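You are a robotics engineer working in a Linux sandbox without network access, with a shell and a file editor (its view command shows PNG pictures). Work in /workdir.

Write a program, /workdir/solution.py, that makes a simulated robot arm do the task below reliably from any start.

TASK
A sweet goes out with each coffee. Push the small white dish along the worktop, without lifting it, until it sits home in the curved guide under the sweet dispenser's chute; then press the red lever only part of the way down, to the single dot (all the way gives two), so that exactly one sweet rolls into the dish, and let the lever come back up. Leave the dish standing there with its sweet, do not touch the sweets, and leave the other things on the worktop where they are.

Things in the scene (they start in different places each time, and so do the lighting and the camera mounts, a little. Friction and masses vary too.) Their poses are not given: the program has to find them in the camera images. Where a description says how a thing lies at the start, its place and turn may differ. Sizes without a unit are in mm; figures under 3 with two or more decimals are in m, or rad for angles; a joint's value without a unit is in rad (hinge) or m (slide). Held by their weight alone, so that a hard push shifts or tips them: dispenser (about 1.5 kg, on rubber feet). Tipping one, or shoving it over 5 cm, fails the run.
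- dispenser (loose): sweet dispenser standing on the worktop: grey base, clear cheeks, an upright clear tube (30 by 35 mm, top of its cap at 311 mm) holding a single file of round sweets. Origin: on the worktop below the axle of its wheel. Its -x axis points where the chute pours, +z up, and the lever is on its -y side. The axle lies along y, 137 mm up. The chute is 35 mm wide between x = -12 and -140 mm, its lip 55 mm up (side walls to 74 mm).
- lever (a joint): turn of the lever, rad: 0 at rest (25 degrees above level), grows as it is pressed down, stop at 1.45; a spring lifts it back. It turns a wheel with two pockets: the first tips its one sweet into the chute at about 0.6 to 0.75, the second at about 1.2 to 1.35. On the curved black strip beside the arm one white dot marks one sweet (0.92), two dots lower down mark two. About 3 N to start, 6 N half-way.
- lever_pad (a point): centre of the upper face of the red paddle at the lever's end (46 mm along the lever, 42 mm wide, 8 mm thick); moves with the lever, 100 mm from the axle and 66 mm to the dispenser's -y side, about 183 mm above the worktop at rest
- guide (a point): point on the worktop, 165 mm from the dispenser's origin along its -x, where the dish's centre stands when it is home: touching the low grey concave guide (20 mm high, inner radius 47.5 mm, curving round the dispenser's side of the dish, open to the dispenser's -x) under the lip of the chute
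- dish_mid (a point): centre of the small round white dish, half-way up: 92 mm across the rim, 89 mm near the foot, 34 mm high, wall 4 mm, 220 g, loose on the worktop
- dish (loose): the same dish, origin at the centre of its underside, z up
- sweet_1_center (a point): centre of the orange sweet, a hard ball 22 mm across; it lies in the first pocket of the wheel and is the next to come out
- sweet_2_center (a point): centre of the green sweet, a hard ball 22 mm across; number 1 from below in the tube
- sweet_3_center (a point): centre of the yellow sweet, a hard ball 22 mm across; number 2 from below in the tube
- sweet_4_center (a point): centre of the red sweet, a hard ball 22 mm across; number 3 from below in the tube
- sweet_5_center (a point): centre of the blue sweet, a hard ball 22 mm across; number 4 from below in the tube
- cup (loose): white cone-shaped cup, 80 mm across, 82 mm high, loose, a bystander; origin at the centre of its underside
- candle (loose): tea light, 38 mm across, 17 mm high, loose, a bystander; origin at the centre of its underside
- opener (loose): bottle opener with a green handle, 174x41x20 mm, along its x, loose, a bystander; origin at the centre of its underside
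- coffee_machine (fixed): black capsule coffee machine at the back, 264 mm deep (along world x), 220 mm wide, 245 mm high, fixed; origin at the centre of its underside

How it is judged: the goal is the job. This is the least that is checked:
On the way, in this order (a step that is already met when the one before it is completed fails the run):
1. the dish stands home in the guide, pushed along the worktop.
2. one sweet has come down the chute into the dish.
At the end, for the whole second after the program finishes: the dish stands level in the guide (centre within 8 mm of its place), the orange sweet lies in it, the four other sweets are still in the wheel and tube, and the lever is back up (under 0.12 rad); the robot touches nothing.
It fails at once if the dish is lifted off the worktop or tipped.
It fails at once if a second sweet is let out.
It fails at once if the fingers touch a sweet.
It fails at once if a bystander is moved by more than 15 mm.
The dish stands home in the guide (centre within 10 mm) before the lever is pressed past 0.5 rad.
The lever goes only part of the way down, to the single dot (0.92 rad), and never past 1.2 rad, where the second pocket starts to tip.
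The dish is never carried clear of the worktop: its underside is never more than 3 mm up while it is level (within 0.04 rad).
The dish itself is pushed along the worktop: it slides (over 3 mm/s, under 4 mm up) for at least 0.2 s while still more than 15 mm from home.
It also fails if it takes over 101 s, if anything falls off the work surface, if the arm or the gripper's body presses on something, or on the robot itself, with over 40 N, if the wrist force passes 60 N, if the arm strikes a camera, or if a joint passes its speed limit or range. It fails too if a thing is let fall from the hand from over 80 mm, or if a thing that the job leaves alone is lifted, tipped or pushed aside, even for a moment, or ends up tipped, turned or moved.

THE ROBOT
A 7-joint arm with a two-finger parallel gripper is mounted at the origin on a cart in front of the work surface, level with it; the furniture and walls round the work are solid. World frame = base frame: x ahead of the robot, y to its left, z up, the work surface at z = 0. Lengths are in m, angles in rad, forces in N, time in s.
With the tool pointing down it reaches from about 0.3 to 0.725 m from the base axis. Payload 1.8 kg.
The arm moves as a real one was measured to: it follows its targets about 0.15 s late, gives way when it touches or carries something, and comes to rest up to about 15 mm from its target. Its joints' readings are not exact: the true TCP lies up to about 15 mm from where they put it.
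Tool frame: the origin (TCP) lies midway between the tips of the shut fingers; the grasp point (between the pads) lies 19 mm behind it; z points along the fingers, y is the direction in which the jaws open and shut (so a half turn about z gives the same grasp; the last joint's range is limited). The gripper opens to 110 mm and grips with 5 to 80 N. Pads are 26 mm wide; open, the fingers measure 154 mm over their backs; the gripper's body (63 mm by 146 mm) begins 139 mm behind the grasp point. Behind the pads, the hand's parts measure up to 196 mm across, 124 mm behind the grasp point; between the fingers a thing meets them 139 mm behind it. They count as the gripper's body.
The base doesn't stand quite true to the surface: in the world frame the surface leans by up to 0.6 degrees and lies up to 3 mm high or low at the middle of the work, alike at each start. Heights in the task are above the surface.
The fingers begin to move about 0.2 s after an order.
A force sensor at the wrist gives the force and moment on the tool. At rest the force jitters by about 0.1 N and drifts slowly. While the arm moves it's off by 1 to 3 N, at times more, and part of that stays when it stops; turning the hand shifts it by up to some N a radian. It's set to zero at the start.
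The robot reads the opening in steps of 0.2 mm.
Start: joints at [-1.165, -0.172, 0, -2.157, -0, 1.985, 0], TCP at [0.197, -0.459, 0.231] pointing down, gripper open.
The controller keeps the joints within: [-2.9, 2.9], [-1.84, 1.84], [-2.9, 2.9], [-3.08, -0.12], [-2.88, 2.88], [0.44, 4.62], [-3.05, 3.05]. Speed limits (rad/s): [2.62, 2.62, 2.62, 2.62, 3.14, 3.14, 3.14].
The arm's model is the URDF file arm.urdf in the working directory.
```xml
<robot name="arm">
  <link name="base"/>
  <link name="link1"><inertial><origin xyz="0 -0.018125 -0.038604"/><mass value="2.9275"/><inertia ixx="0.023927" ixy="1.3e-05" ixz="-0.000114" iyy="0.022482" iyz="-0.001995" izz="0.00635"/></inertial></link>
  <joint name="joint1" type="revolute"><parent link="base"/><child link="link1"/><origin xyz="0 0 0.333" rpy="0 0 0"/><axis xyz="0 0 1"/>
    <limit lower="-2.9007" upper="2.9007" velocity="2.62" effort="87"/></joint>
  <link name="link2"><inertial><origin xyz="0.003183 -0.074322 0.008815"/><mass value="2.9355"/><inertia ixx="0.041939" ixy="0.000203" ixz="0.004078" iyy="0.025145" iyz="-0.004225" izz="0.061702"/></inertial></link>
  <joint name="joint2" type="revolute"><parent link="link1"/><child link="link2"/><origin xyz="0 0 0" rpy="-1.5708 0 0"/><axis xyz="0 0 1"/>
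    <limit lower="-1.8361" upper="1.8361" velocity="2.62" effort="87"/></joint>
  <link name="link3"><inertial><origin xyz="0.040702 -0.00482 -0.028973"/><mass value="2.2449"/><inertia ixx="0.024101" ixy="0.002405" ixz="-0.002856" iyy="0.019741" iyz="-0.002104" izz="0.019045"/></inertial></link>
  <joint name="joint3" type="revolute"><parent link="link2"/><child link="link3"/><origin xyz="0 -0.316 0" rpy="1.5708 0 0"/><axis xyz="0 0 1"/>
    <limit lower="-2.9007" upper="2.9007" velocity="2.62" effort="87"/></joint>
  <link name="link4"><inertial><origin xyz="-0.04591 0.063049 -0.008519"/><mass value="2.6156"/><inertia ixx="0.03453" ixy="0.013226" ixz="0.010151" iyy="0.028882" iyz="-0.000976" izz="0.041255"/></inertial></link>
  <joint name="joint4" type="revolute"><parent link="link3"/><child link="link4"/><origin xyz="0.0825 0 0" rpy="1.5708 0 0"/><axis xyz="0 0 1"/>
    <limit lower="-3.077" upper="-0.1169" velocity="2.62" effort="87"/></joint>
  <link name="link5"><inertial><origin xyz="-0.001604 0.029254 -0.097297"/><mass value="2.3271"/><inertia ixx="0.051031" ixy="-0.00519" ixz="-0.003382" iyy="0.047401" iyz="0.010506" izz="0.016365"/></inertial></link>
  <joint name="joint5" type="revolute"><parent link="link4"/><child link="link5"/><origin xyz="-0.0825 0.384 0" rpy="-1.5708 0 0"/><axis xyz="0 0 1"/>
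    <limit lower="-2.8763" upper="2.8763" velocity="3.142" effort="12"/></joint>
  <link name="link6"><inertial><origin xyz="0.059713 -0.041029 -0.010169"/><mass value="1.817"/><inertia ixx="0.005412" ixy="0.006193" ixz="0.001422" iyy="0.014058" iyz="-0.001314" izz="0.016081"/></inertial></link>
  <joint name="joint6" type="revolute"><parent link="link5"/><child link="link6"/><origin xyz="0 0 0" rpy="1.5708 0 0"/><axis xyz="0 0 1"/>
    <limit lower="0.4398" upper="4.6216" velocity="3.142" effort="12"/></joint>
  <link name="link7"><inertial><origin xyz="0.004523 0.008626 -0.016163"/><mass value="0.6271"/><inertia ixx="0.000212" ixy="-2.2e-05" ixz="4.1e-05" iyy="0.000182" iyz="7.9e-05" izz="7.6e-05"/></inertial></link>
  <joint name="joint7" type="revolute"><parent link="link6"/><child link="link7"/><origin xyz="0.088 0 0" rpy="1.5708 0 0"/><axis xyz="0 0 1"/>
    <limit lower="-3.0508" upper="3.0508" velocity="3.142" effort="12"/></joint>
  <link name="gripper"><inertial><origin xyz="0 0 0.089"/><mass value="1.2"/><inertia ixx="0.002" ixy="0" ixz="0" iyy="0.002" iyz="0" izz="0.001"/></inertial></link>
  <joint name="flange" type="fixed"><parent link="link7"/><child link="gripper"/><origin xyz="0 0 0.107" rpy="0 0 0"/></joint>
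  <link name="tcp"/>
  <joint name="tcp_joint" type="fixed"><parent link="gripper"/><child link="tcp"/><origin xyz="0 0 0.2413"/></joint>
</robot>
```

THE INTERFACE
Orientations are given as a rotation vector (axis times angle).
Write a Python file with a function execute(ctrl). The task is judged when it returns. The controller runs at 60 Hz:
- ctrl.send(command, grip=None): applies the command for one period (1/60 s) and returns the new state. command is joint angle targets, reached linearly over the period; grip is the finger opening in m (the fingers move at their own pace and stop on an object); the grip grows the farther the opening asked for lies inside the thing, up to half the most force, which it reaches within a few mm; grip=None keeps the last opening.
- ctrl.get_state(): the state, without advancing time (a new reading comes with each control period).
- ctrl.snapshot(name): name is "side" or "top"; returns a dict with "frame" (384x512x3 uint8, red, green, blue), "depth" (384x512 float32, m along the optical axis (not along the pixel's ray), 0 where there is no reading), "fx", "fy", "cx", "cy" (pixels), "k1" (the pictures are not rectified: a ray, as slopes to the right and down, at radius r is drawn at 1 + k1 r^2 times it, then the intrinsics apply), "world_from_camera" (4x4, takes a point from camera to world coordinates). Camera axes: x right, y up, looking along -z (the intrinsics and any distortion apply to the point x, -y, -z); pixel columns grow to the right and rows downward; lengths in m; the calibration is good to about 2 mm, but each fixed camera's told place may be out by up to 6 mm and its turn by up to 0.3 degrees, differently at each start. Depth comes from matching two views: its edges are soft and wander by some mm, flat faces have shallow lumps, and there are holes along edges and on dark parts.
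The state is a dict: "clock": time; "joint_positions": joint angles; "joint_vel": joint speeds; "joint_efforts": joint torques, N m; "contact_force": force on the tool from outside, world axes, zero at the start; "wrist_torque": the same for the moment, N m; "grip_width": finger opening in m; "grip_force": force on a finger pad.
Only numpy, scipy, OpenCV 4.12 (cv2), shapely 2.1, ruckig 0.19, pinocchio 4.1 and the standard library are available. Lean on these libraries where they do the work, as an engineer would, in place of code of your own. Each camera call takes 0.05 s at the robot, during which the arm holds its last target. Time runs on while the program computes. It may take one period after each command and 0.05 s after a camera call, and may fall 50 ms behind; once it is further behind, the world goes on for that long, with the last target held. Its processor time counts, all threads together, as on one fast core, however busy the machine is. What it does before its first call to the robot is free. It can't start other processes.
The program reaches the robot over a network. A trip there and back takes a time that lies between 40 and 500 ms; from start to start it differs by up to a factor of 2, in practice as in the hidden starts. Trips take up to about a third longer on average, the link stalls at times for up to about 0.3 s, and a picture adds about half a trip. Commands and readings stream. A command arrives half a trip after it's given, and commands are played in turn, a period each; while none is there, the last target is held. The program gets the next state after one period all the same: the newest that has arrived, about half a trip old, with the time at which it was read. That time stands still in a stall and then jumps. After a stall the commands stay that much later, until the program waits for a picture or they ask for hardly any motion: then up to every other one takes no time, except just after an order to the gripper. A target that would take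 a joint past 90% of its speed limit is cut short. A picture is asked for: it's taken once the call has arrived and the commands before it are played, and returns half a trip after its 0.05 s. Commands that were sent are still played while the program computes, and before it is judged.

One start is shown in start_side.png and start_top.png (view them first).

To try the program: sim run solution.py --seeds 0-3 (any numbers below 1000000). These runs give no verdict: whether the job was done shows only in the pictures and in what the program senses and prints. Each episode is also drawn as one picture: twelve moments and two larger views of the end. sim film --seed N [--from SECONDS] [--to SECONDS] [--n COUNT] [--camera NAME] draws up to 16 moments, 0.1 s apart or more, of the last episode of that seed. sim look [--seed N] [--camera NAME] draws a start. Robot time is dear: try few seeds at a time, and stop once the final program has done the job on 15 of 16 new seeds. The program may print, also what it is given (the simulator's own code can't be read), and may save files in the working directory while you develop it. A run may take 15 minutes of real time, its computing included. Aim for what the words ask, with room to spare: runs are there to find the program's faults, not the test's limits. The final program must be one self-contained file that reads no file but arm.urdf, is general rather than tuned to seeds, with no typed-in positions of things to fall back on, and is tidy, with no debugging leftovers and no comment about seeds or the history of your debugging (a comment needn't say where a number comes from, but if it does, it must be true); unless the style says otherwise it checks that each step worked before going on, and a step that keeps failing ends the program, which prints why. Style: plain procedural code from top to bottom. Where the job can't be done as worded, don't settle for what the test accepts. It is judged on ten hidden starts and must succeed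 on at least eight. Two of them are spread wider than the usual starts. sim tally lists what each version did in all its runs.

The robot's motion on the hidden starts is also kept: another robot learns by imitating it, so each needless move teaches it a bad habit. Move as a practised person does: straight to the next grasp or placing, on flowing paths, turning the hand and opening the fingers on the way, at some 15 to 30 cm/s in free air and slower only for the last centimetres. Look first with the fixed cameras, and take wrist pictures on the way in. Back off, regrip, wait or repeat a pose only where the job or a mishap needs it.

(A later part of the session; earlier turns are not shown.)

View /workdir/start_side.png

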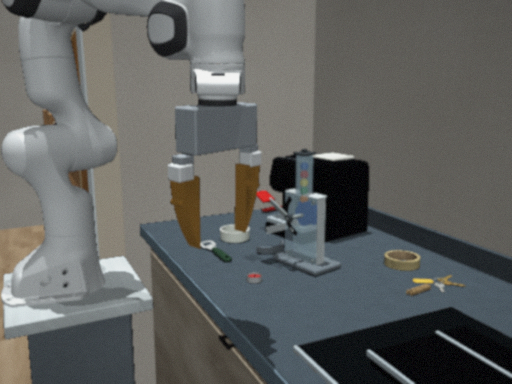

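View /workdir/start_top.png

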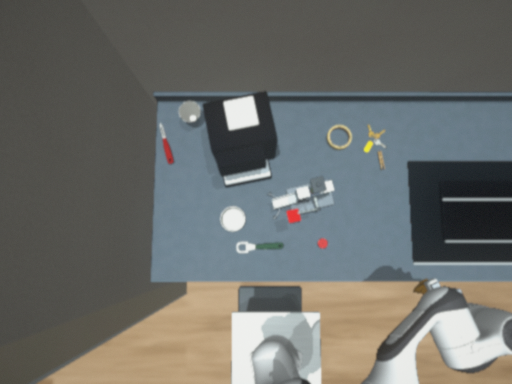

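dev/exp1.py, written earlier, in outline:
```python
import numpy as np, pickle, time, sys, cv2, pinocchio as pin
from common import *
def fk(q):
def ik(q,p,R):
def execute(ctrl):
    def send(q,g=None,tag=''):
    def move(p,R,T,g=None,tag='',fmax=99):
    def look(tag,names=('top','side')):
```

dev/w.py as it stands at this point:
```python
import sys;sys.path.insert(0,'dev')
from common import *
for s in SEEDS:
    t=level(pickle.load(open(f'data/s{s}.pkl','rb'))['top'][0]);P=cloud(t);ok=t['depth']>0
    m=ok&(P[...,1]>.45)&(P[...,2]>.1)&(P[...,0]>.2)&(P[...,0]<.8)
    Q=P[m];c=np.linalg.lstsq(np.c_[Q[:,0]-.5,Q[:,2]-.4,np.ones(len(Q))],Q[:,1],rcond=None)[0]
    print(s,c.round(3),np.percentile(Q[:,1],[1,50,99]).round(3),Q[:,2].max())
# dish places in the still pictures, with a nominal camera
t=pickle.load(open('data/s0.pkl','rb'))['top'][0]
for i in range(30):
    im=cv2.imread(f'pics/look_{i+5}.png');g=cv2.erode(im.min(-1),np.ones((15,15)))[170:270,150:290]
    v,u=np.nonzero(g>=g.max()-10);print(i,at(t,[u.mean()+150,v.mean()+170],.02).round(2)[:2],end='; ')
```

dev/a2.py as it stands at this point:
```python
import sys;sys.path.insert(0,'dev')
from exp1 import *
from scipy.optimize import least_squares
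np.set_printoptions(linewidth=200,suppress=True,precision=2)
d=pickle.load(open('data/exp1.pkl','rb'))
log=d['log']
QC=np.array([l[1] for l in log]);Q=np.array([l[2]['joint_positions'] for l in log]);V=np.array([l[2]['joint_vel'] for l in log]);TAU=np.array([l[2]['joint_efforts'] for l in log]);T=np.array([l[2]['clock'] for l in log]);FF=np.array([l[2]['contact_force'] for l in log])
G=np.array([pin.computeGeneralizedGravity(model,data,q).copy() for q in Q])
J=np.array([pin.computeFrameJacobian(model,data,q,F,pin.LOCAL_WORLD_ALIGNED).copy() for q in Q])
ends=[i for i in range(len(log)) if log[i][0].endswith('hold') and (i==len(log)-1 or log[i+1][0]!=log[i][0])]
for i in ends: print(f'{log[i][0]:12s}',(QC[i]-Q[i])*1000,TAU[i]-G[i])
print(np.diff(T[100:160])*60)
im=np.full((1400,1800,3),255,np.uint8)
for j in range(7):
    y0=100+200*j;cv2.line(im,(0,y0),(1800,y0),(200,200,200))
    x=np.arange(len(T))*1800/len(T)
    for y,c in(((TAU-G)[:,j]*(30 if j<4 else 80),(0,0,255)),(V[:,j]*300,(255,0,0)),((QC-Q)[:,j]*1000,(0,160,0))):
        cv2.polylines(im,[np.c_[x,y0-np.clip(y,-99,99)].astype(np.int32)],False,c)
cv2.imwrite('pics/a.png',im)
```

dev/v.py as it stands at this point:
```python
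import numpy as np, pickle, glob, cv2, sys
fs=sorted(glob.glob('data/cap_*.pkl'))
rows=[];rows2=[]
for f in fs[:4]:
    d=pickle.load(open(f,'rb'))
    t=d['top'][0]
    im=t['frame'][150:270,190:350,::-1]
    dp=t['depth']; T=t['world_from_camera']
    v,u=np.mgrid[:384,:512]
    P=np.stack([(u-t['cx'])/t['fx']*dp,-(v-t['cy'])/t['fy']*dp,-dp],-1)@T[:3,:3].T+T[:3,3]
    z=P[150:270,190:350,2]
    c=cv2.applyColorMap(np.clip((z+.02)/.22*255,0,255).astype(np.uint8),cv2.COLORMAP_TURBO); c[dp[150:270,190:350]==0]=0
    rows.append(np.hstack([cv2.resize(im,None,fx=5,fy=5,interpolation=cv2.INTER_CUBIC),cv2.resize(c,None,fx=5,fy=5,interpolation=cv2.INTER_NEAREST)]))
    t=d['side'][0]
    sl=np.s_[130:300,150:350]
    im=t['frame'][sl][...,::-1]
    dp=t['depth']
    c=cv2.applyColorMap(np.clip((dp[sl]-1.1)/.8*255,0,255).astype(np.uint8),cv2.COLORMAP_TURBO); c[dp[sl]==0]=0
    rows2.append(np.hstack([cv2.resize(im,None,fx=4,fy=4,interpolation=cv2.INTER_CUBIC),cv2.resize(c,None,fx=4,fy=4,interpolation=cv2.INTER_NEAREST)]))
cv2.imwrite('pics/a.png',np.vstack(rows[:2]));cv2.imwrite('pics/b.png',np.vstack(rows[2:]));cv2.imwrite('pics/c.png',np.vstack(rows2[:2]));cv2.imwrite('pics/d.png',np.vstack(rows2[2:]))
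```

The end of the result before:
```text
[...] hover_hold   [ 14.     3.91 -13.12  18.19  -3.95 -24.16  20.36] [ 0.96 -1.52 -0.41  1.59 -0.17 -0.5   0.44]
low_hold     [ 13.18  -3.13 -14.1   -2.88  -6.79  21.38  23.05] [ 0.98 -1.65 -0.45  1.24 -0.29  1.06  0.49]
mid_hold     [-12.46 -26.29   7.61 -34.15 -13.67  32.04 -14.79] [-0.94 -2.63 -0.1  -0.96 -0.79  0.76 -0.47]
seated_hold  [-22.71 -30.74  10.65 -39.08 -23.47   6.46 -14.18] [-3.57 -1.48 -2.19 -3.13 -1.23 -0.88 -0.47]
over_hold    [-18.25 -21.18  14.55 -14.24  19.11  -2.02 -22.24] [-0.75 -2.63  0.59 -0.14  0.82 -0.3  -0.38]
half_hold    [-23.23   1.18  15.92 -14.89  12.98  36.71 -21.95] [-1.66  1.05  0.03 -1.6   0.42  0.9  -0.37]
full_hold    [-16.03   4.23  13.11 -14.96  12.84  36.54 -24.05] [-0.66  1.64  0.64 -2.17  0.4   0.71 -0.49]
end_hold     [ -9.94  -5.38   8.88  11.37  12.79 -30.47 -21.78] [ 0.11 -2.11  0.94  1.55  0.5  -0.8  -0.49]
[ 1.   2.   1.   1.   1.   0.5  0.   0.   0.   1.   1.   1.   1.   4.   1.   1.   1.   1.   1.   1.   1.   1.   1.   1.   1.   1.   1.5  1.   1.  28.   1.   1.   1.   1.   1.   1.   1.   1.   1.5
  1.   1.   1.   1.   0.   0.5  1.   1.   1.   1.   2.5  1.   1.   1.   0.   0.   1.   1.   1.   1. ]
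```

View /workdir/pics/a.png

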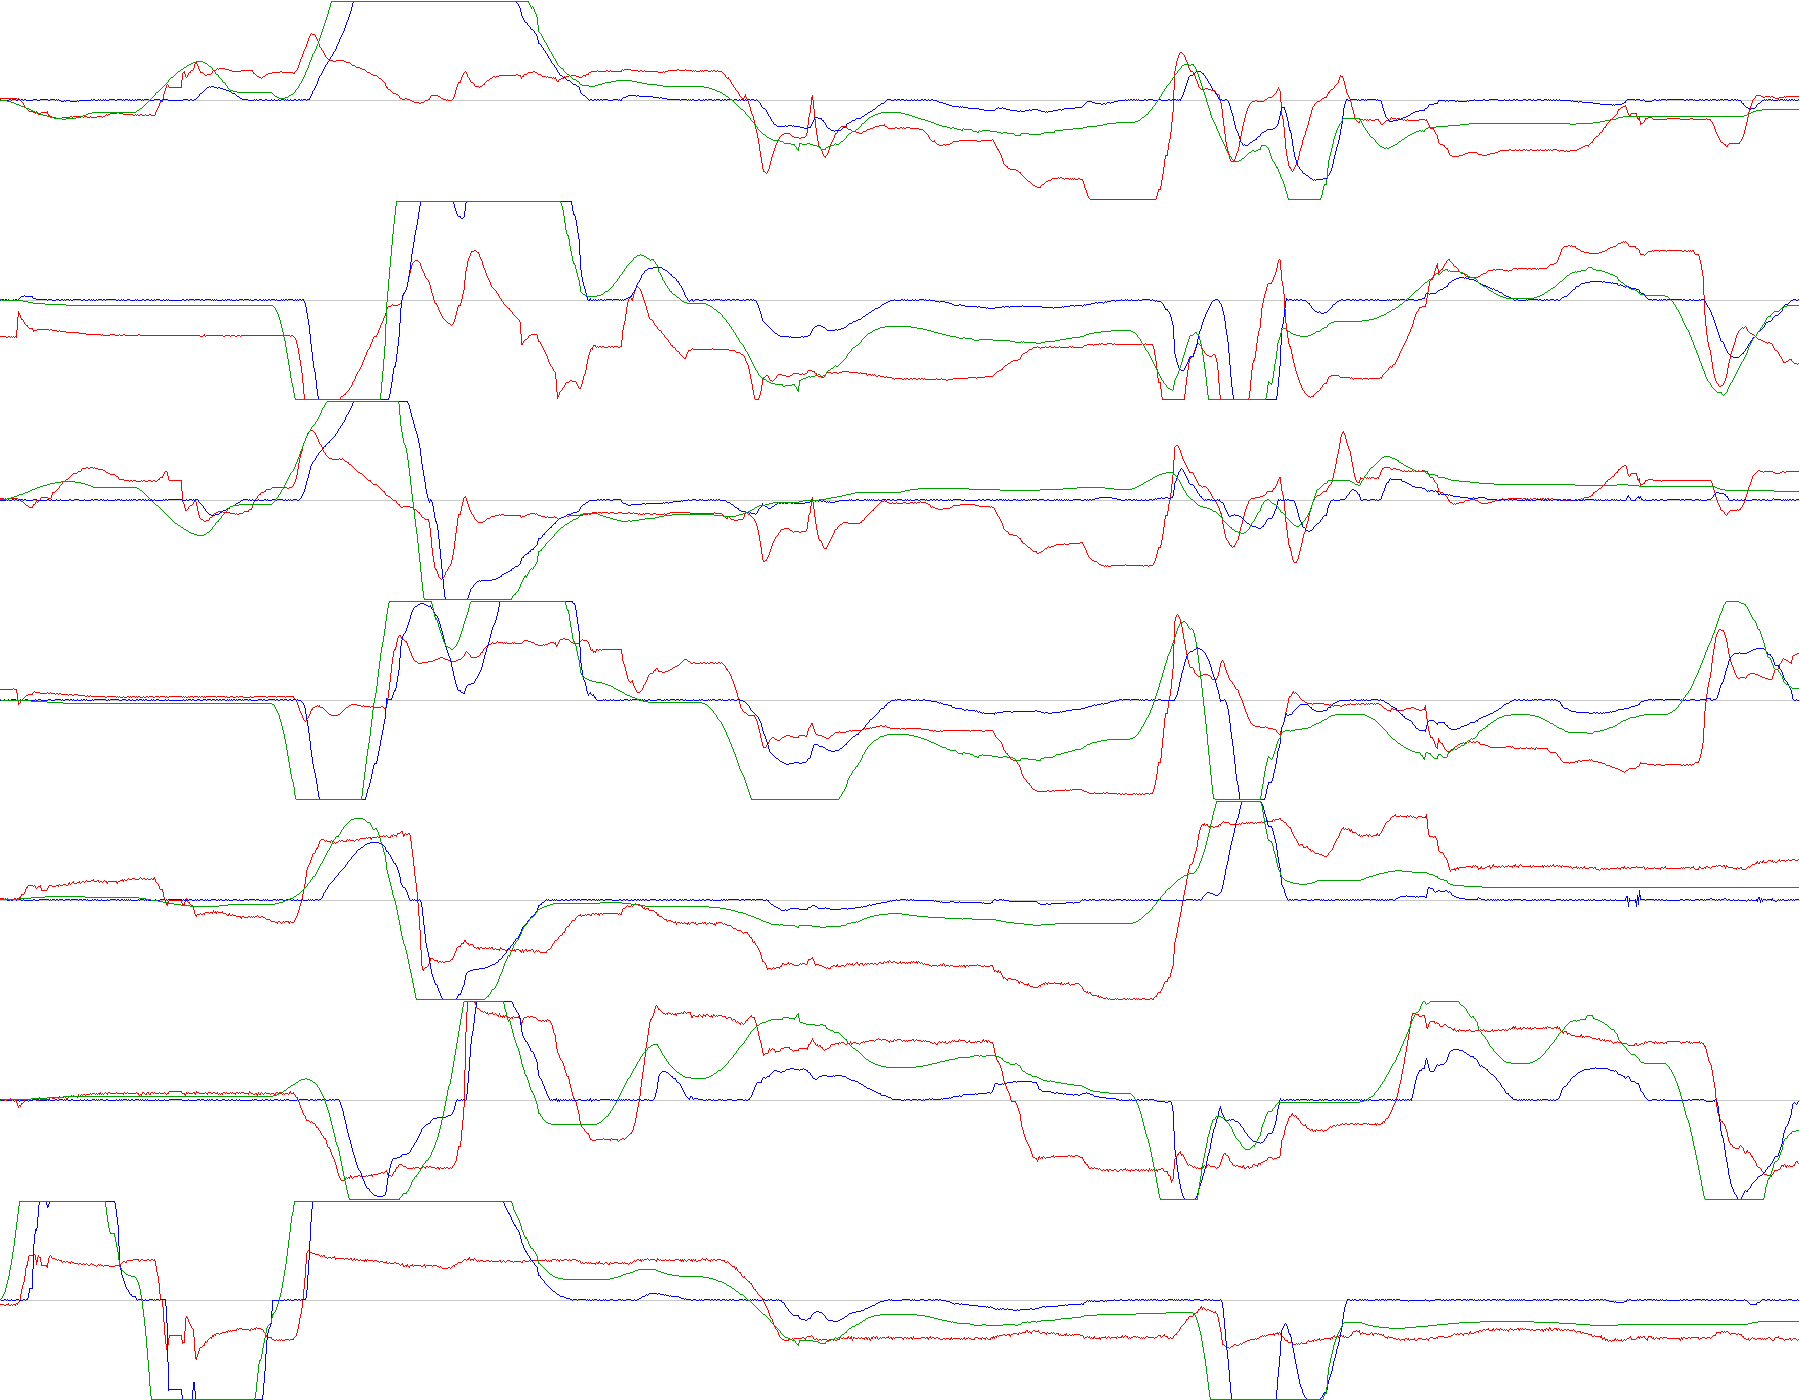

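```bash
cd /workdir; cat >> dev/a2.py <<'E'
def pred(x,idx,dl):
    e=QC[idx-dl]-Q[idx];Jn=J[idx];Kx=np.r_[[x[0]]*3,[x[1]]*3];Dx=np.r_[[x[2]]*3,[x[3]]*3]
    w=Kx*np.einsum('nij,nj->ni',Jn,e)-Dx*np.einsum('nij,nj->ni',Jn,V[idx])
    return np.einsum('nij,ni->nj',Jn,w)+x[4:11]*e-x[11:18]*V[idx]+x[18:25]+x[25]*G[idx]
x0=np.r_[400,15,37,2,40,30,50,25,35,25,10,4,6,5,5,3,2,1,np.zeros(7),0]
idx=np.array(ends)
f=lambda y:np.r_[y[:2],x0[2:4],y[2:9],x0[11:18],y[9:]]
r=least_squares(lambda y:(pred(f(y),idx,0)-(TAU-G)[idx]).ravel(),np.r_[x0[:2],x0[4:11],np.zeros(8)]);print('static',r.x,np.std(r.fun))
idx=np.arange(30,len(T));idx=idx[abs(V[idx]).max(1)<.3]
for dl in (10,12,14,16,18):
    r=least_squares(lambda x:(pred(x,idx,dl)-(TAU-G)[idx]).ravel(),x0,loss='soft_l1',f_scale=.1);print(dl,r.x,np.median(abs(r.fun)))
ext=np.einsum('nij,ni->nj',J[:,:3],FF)
for j in range(7):
    a=(TAU-G+ext)[:,j];p=(V[:,j]>.02)&(V[:,j]<.3);n=(V[:,j]<-.02)&(V[:,j]>-.3)
    print(j,np.percentile(a[p],[25,50,75]),np.percentile(a[n],[25,50,75]))
E
python dev/a2.py | tail -13
```

```text
static [357.72  -7.76  75.49  69.86  11.79  51.39  33.04  18.03  29.01   0.44  -0.16   0.34  -0.03  -0.     0.08  -0.01   0.  ] 0.35493763033626835
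10 [186.63   3.21  27.29   1.91  72.38  29.22  11.18  22.73  31.73  14.51   5.15  18.06   4.33  -2.87   6.37   8.72   2.72   0.65   0.23   1.46   0.08  -1.56  -0.03  -0.09  -0.26   0.06] 0.20076583580977936
12 [220.98   3.5   29.43   1.89  74.96  35.03  10.8   29.4   30.71  13.75   8.67  17.51   5.9   -2.2    8.1    7.85   2.26   1.43   0.25   1.26   0.11  -1.28  -0.01  -0.06  -0.19   0.05] 0.18025482833588874
14 [247.77   3.92  28.49   2.    77.17  43.04  10.14  33.7   29.91  13.06  13.49  16.37   7.63  -2.15   8.8    6.94   1.83   2.2    0.27   1.     0.13  -1.    -0.    -0.02  -0.09   0.04] 0.16650122339931384
16 [275.98   4.41  26.61   1.9   78.39  53.63   9.14  35.76  28.93  12.4   15.49  14.13   9.66  -2.05   8.73   5.72   1.49   2.21   0.29   0.84   0.16  -0.79   0.01   0.    -0.05   0.03] 0.1420340768466129
18 [294.61   4.83  22.07   1.81  79.28  61.57   8.17  35.73  28.29  12.57  16.17  12.05  10.41  -2.39   7.8    4.4    1.43   1.9    0.3    0.91   0.17  -0.78   0.02  -0.01  -0.04   0.03] 0.12788370209974265
0 [0.94 1.07 1.27] [-0.51 -0.36 -0.2 ]
1 [-0.92 -0.72 -0.47] [-3.57 -3.42 -2.9 ]
2 [1.   1.15 1.45] [-0.53 -0.34 -0.15]
3 [1.42 1.59 1.89] [-0.23 -0.12 -0.01]
4 [0.78 1.   1.1 ] [-0.62 -0.55 -0.5 ]
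5 [1.04 1.12 1.18] [-0.9  -0.78 -0.62]
6 [0.48 0.49 0.5 ] [-0.49 -0.47 -0.44]
```

```bash
cd /workdir; cat > dev/vis.py <<'E'
import sys;sys.path.insert(0,'dev')
from exp1 import *
from scipy.ndimage import map_coordinates
from scipy.optimize import minimize
import shapely
np.set_printoptions(linewidth=200,suppress=True,precision=1)
def chan(t):
    f=t['frame'].astype(np.float32);r,g,b=f[...,0],f[...,1],f[...,2]
    return dict(light=np.sqrt(f.mean(-1)/255), red=np.clip((r-np.maximum(g,b))/ (r+20),0,1), amber=np.clip((np.minimum(r,1.6*g)-b)/(r+20),0,1))
def outline(t,solids):
    sh=shapely.union_all([shapely.MultiPoint(proj(t,s)).convex_hull for s in solids]);pts=[];ns=[]
    for g in shapely.get_parts(sh):
        ring=shapely.orient_polygons(g).exterior;n=int(ring.length*1.5)
        p=shapely.get_coordinates(ring.interpolate(np.arange(n)/n,normalized=True));d=np.roll(p,-1,0)-np.roll(p,1,0);d/=np.linalg.norm(d,axis=1)[:,None]
        pts.append(p);ns.append(np.c_[d[:,1],-d[:,0]])
    return np.vstack(pts),np.vstack(ns)
def samp(im,p):return map_coordinates(im,[p[...,1],p[...,0]],order=1,mode='nearest')
def contrast(im,p,n):return (samp(im,p-.8*n)-samp(im,p+.8*n))
def locate(im,p,n,reach):
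    best=np.zeros(2)
    for step,k in((1,reach),(.25,4),(.06,3)):
        g=best+step*np.mgrid[-k:k+1,-k:k+1].reshape(2,-1).T
        s=contrast(im,p+g[:,None],n).mean(1);best=g[s.argmax()]
    return best,s.max()
PROF=np.array([(0,0),(3,0),(12.5,22),(23.5,47),(32,75),(37,90),(38,119),(0,119)])/1000
def fingers(p,R,w):
    return [np.array([(x,s*(w/2+y),-z) for x in(-.013,.013) for y,z in PROF])@R.T+p for s in(-1,1)]
def box(x,y,z):return np.array([(a,b,c) for a in x for b in y for c in z],float)
def paddle(th):
    return Rot.from_euler('y',np.radians(25)-th).apply(box((-.123,-.077),(-.087,-.045),(-.004,.004)))+[0,0,.137]
def place(pose,P):return Rot.from_euler('z',pose[2]).apply(P)+[pose[0],pose[1],0]
E_=[((-.138,.0185,.058),(-.085,.0185,.078),(0,1)),((-.138,-.0185,.056),(-.075,-.0185,.082),(0,-1)),((-.14,-.016,.055),(-.14,.016,.055),(-1,0)),
((-.058,.02,.195),(-.03,.02,.195),(0,1)),((-.058,-.02,.195),(-.025,-.02,.195),(0,-1)),((.035,.02,.195),(.06,.02,.195),(0,1)),((.025,-.02,.195),(.06,-.02,.195),(0,-1)),((.062,-.017,.195),(.062,.017,.195),(1,0))]
def fitdisp(t,pose,edges=E_,verbose=False):
    c=chan(t);P=np.vstack([np.linspace(a,b,int(np.linalg.norm(np.subtract(a,b))/.002)) for a,b,_ in edges]);N=np.vstack([np.tile([*n,0],(int(np.linalg.norm(np.subtract(a,b))/.002),1)) for a,b,n in edges])
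    pp,pn=outline(t,[place(pose,paddle(0))]);c0=proj(t,place(pose,paddle(0).mean(0)))
    def cost(x):
        ps=pose+x*[.001,.001,.01]
        a=samp(c['light'],proj(t,place(ps,P-.003*N)))-samp(c['light'],proj(t,place(ps,P+.003*N)))
        b=contrast(c['red'],pp+proj(t,place(ps,paddle(0).mean(0)))-c0,pn)
        return -(np.tanh(a/.15).sum()*.25+b.sum())
    r=minimize(cost,np.zeros(3),method='Nelder-Mead',options=dict(initial_simplex=np.vstack([np.zeros(3),2*np.eye(3)]),xatol=.05,fatol=.02))
    return pose+r.x*[.001,.001,.01],r.x
def rough(t):
    P=cloud(t);ok=t['depth']>0
    f=t['frame'].astype(float);red=(f[...,0]>2*f[...,1])&(f[...,0]>70)
    n,l,st,ce=cv2.connectedComponentsWithStats(red.astype(np.uint8))
    k=max(range(1,n),key=lambda k:((l==k)&ok&(abs(P[...,2]-.18)<.03)).sum())
    pad=at(t,ce[k],.182)
    c=P[ok&(abs(P[...,2]-.305)<.02)&(np.linalg.norm(P[...,:2]-pad[:2],axis=-1)<.16)].mean(0)
    d=c-pad;yaw=np.arctan2(d[1],d[0])-np.arctan2(.066,.087)
    o=pad-Rot.from_euler('z',yaw).apply([-.090,-.066,.182]);return np.r_[o[:2],yaw]
def mm(t,p,sh):
    T=t['world_from_camera'];return sh*[1,-1]*(-(p-T[:3,3])@T[:3,2])/t['fx']*1000
if __name__=='__main__':
  ims=[]
  for s in SEEDS:
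    d=pickle.load(open(f'data/s{s}.pkl','rb'));t=level(d['top'][0]);pose,x=fitdisp(t,rough(t))
    sd=level(d['side'][0]);p,R=fk(d['state']['joint_positions']);c=chan(sd)
    o=outline(sd,fingers(p,R,.1105));sh,sc=locate(c['amber'],*o,14)
    o2=outline(sd,[place(pose,paddle(0))]);sh2,sc2=locate(c['red'],*o2,6)
    print(s,pose*[1000,1000,57.3],x,'fing',mm(sd,p,sh),round(sc,2),'pad',mm(sd,place(pose,paddle(0).mean(0)),sh2),round(sc2,2))
    u,v=proj(t,place(pose,[-.05,-.02,.1]));M=np.array([[6,0,-6*(u-40)],[0,6,-6*(v-30)]]);im=cv2.warpAffine(t['frame'][...,::-1],M,(480,360),flags=cv2.INTER_CUBIC)
    def line(P,col):cv2.polylines(im,[(np.c_[proj(t,place(pose,np.array(P))),np.ones(len(P))]@M.T*16).astype(np.int32)],False,col,1,cv2.LINE_AA,4)
    for a,b,n in E_:line([a,b],(0,255,0))
    line(paddle(0)[[1,3,7,5,1]],(255,255,0));a=np.linspace(-1.15,1.15,20);line(np.c_[-.167+.0495*np.cos(a),.0495*np.sin(a),a*0+.02],(255,0,255))
    ims.append(im)
  cv2.imwrite('pics/a.png',np.vstack([np.hstack(ims[i:i+4]) for i in(0,4,8)]))
  d=pickle.load(open('data/exp1.pkl','rb'));L={}
  for tag,n,t,s in d['pics']:
    if n not in L:L[n]=level(t)['world_from_camera']
    t=dict(t,world_from_camera=L[n]);p,R=fk(s['joint_positions']);c=chan(t)
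    if tag=='start' and n=='top':pose0=fitdisp(t,rough(t))[0]
    sh,sc=locate(c['amber'],*outline(t,fingers(p,R,s['grip_width'])),12)
    sh2,sc2=locate(c['red'],*outline(t,[place(pose0,paddle(0))]),6)
    print(tag,n,'fing',mm(t,p,sh),round(sc,2),'pad',mm(t,place(pose0,paddle(0).mean(0)),sh2),round(sc2,2),fitdisp(t,pose0)[1] if n=='top' else '')
E
python dev/vis.py
```

View /workdir/pics/a.png

```text
0 [538.3  20.3 -95.3] [ 2.3 -0.6  1.2] fing [-0.8 -7.2] 0.24 pad [-3.3  1.8] 0.2
1 [494.1  57.6 -73.8] [1.7 0.  1. ] fing [ 3.6 -7.6] 0.24 pad [12.7  1.3] 0.28
2 [499.7 -22.9 -92.9] [ 3.6 -0.3  3.2] fing [ 0.9 -3.9] 0.22 pad [-3.6  1.4] 0.2
3 [566.8 -11.7 -82.2] [3.3 1.4 2.6] fing [ 3.4 -8.8] 0.21 pad [ 2.2 -2. ] 0.04
4 [ 534.3 -136.6  -93.5] [ 0.6 -1.7 -0.1] fing [  0.  -10.5] 0.21 pad [3.4 1.3] 0.15
9 [ 534.8 -144.7  -77.9] [ 0.8 -2.1 -0.5] fing [-6.1 -9.1] 0.22 pad [-15.9   1.2] 0.12
11 [523.3 -14.8 -95.3] [ 1.7 -0.4  1.4] fing [  0.3 -10.6] 0.19 pad [ 7.3 -0.6] 0.11
15 [ 504.3 -155.6  -94.4] [ 2.3 -1.1  1.5] fing [ -1. -10.] 0.24 pad [-1. -1.] 0.15
20 [ 592.  -166.2  -83.2] [-1.8 -4.7 -2.9] fing [ 2.2 -9.2] 0.21 pad [0.7 1.2] 0.24
23 [558.4  24.8 -93.6] [ 1.  -0.7  0.5] fing [-2.6 -9.2] 0.23 pad [-5.8  0.4] 0.07
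25 [ 558.6 -118.1  -86.8] [ 0.2 -2.  -1.7] fing [ 0.5 -6.8] 0.2 pad [1.9 4.8] 0.18
26 [ 501.9 -124.3  -79.5] [-0.3 -1.9 -0.9] fing [ -2.9 -11. ] 0.25 pad [ 4.  -0.3] 0.02
start top fing [-6.9 -2.9] 0.05 pad [ 0.  -0.6] 0.44 [0. 0. 0.]
start side fing [  0.  -10.5] 0.21 pad [3.4 1.3] 0.15 
face side fing [  0. -12.] 0.21 pad [ 6.4 -1. ] 0.04 
edge side fing [  1.4 -12.5] 0.16 pad [4.7 0.5] 0.29 
hover top fing [ -0.9 -14.5] 0.2 pad [ 0.  -0.6] 0.44 [-0.1  0.1  0.1]
hover side fing [-9.1 -9.9] 0.18 pad [5.  0.5] 0.29 
low top fing [ -0.7 -14.7] 0.2 pad [ 0.  -0.6] 0.44 [-0.  0.  0.]
low side fing [-10.4  -8.7] 0.19 pad [5.  0.4] 0.3 
mid top fing [ -2.3 -16.3] 0.1 pad [ 0.  -0.6] 0.44 [0. 0. 0.]
mid side fing [ -9.9 -10.2] 0.16 pad [4.9 0.7] 0.29 
seated top fing [-5.4 -7.2] 0.07 pad [ 6.8 -7.2] 0.43 [-2.4 -3.6  4.6]
seated side fing [-10.  -10.6] 0.15 pad [ 1.5 -1.3] 0.33 
over top fing [-35.1  -3.4] 0.0 pad [-21.7  21.1] 0.0 [-1.1 -2.7  2.1]
over side fing [ -5.7 -11.1] 0.19 pad [ 1.3 -2.2] 0.18 
half top fing [-17.   29.3] 0.0 pad [-22.   20.1] 0.0 [-1.  -3.4  1.9]
half side fing [ -7.8 -10.7] 0.18 pad [ 18.9 -14.7] 0.12 
full top fing [-42.2  -5.6] 0.03 pad [-23.6 -11.7] 0.0 [-1.9 -3.1  3.9]
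full side fing [-8.2 -9.2] 0.19 pad [ 19.3 -14.5] 0.09 
end top fing [-41.5  22.7] 0.03 pad [-23.6  -9.5] 0.0 [-1.7 -2.7  3.6]
end side fing [ -5.7 -12.3] 0.18 pad [ 1.7 -2.2] 0.18
```

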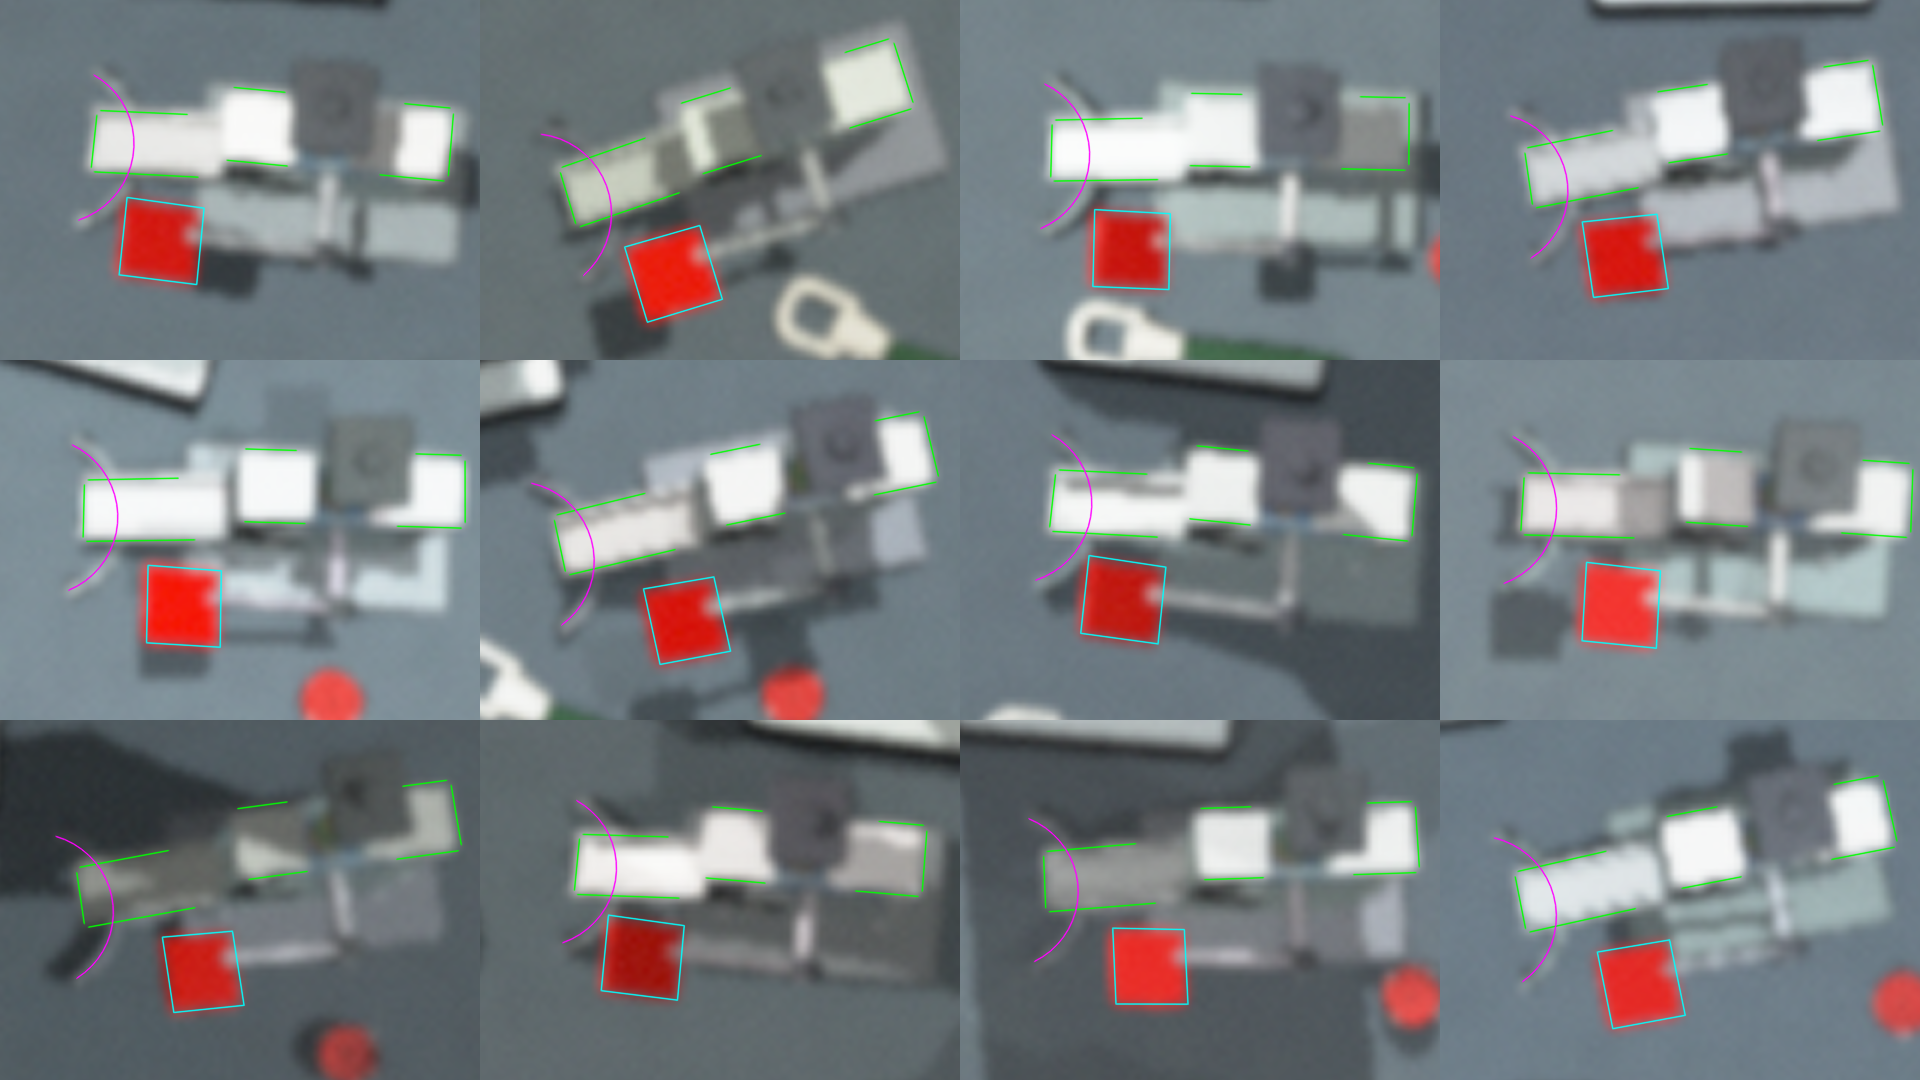

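```bash
cd /workdir; rm -f pics/look_*; for s in $(seq 30 77); do sim look --seed $s --camera top; done | awk '{print $2}' > data/looks.txt; python - <<'E'
import cv2,numpy as np
ims=[]
for i,f in enumerate(open('data/looks.txt').read().split()):
    im=cv2.imread(f)
    c=cv2.resize(im[135:280,145:345],None,fx=1.6,fy=1.6,interpolation=cv2.INTER_CUBIC)
    cv2.putText(c,str(i+30),(5,20),0,.7,(0,255,255),2);ims.append(c)
cv2.imwrite('pics/a.png',np.vstack([np.hstack(ims[i*6:i*6+6]) for i in range(8)]))
E
cat > dev/c.py <<'E'
import sys;sys.path.insert(0,'dev')
from vis import *
ims=[]
gx,gy=np.meshgrid(np.arange(-.42,.1,.001),np.arange(.2,-.16,-.001))
for s in SEEDS:
    t=level(pickle.load(open(f'data/s{s}.pkl','rb'))['top'][0]);pose,_=fitdisp(t,rough(t))
    uv=proj(t,place(pose,np.c_[gx.ravel(),gy.ravel(),gx.ravel()*0+.015])).astype(np.float32).reshape(*gx.shape,2)
    im=cv2.remap(t['frame'][...,::-1],uv[...,0],uv[...,1],cv2.INTER_CUBIC)
    P=cloud(t)[t['depth']>0];L=Rot.from_euler('z',-pose[2]).apply(P-[*pose[:2],0])
    for p in L[(L[:,2]>.12)]:cv2.circle(im,(int((p[0]+.42)*1000),int((.2-p[1])*1000)),1,(255,0,255))
    cv2.circle(im,(255,200),46,(0,255,0));cv2.line(im,(0,127),(255,127),(0,255,255));cv2.putText(im,str(s),(5,20),0,.7,(0,255,255),2);ims.append(im)
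cv2.imwrite('pics/b.png',np.vstack([np.hstack(ims[i:i+3]) for i in(0,3,6,9)]))
E
python dev/c.py
```

View /workdir/pics/a.png

View /workdir/pics/b.png

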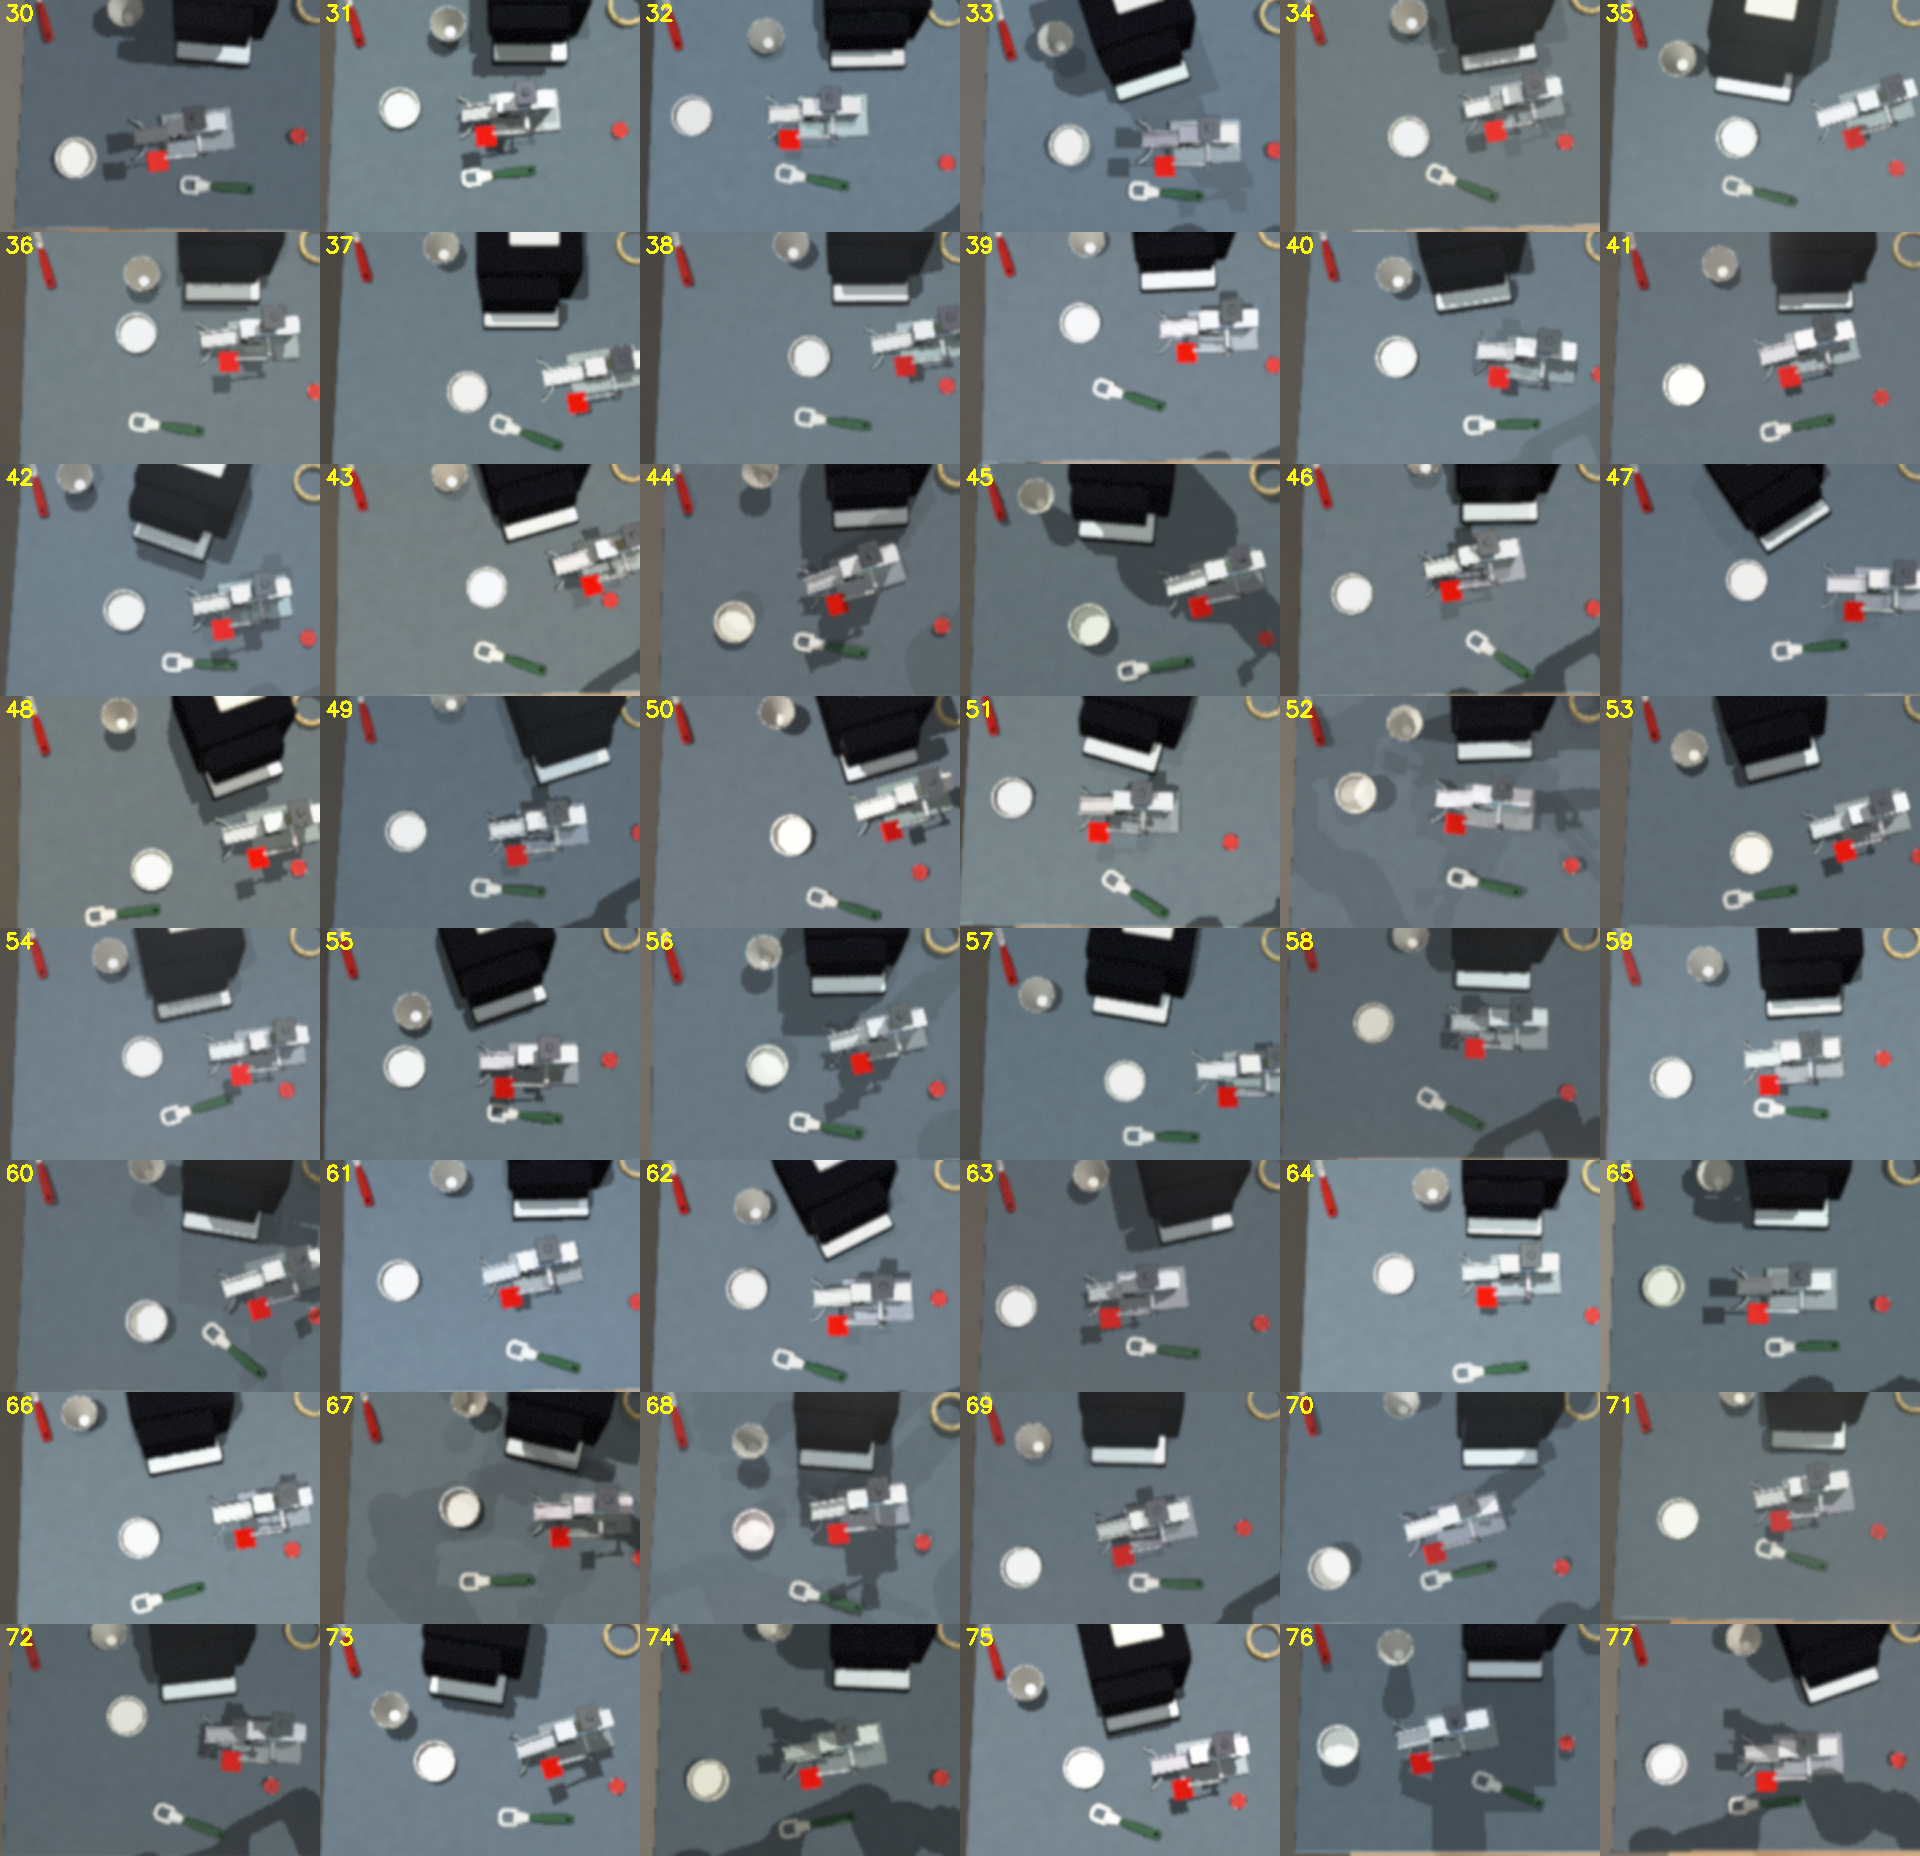

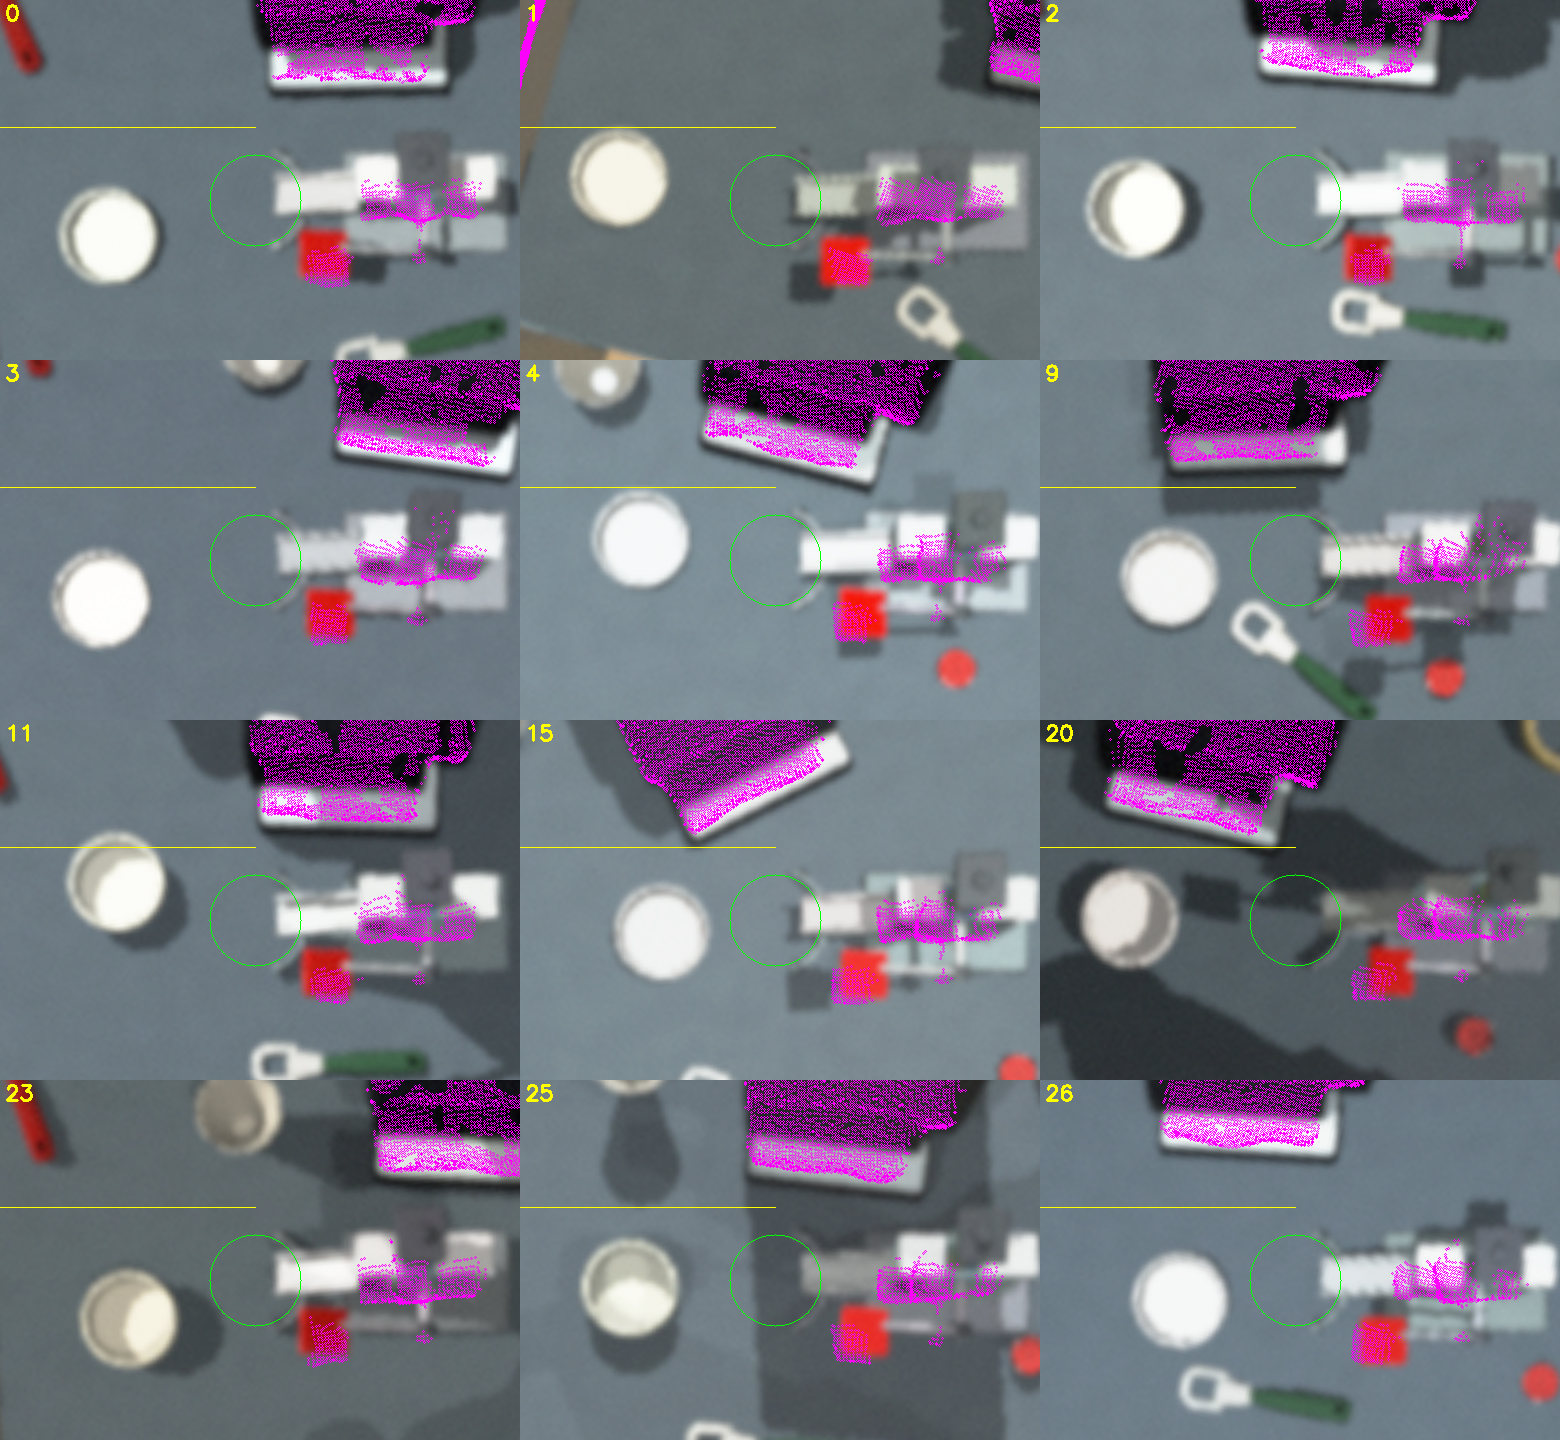

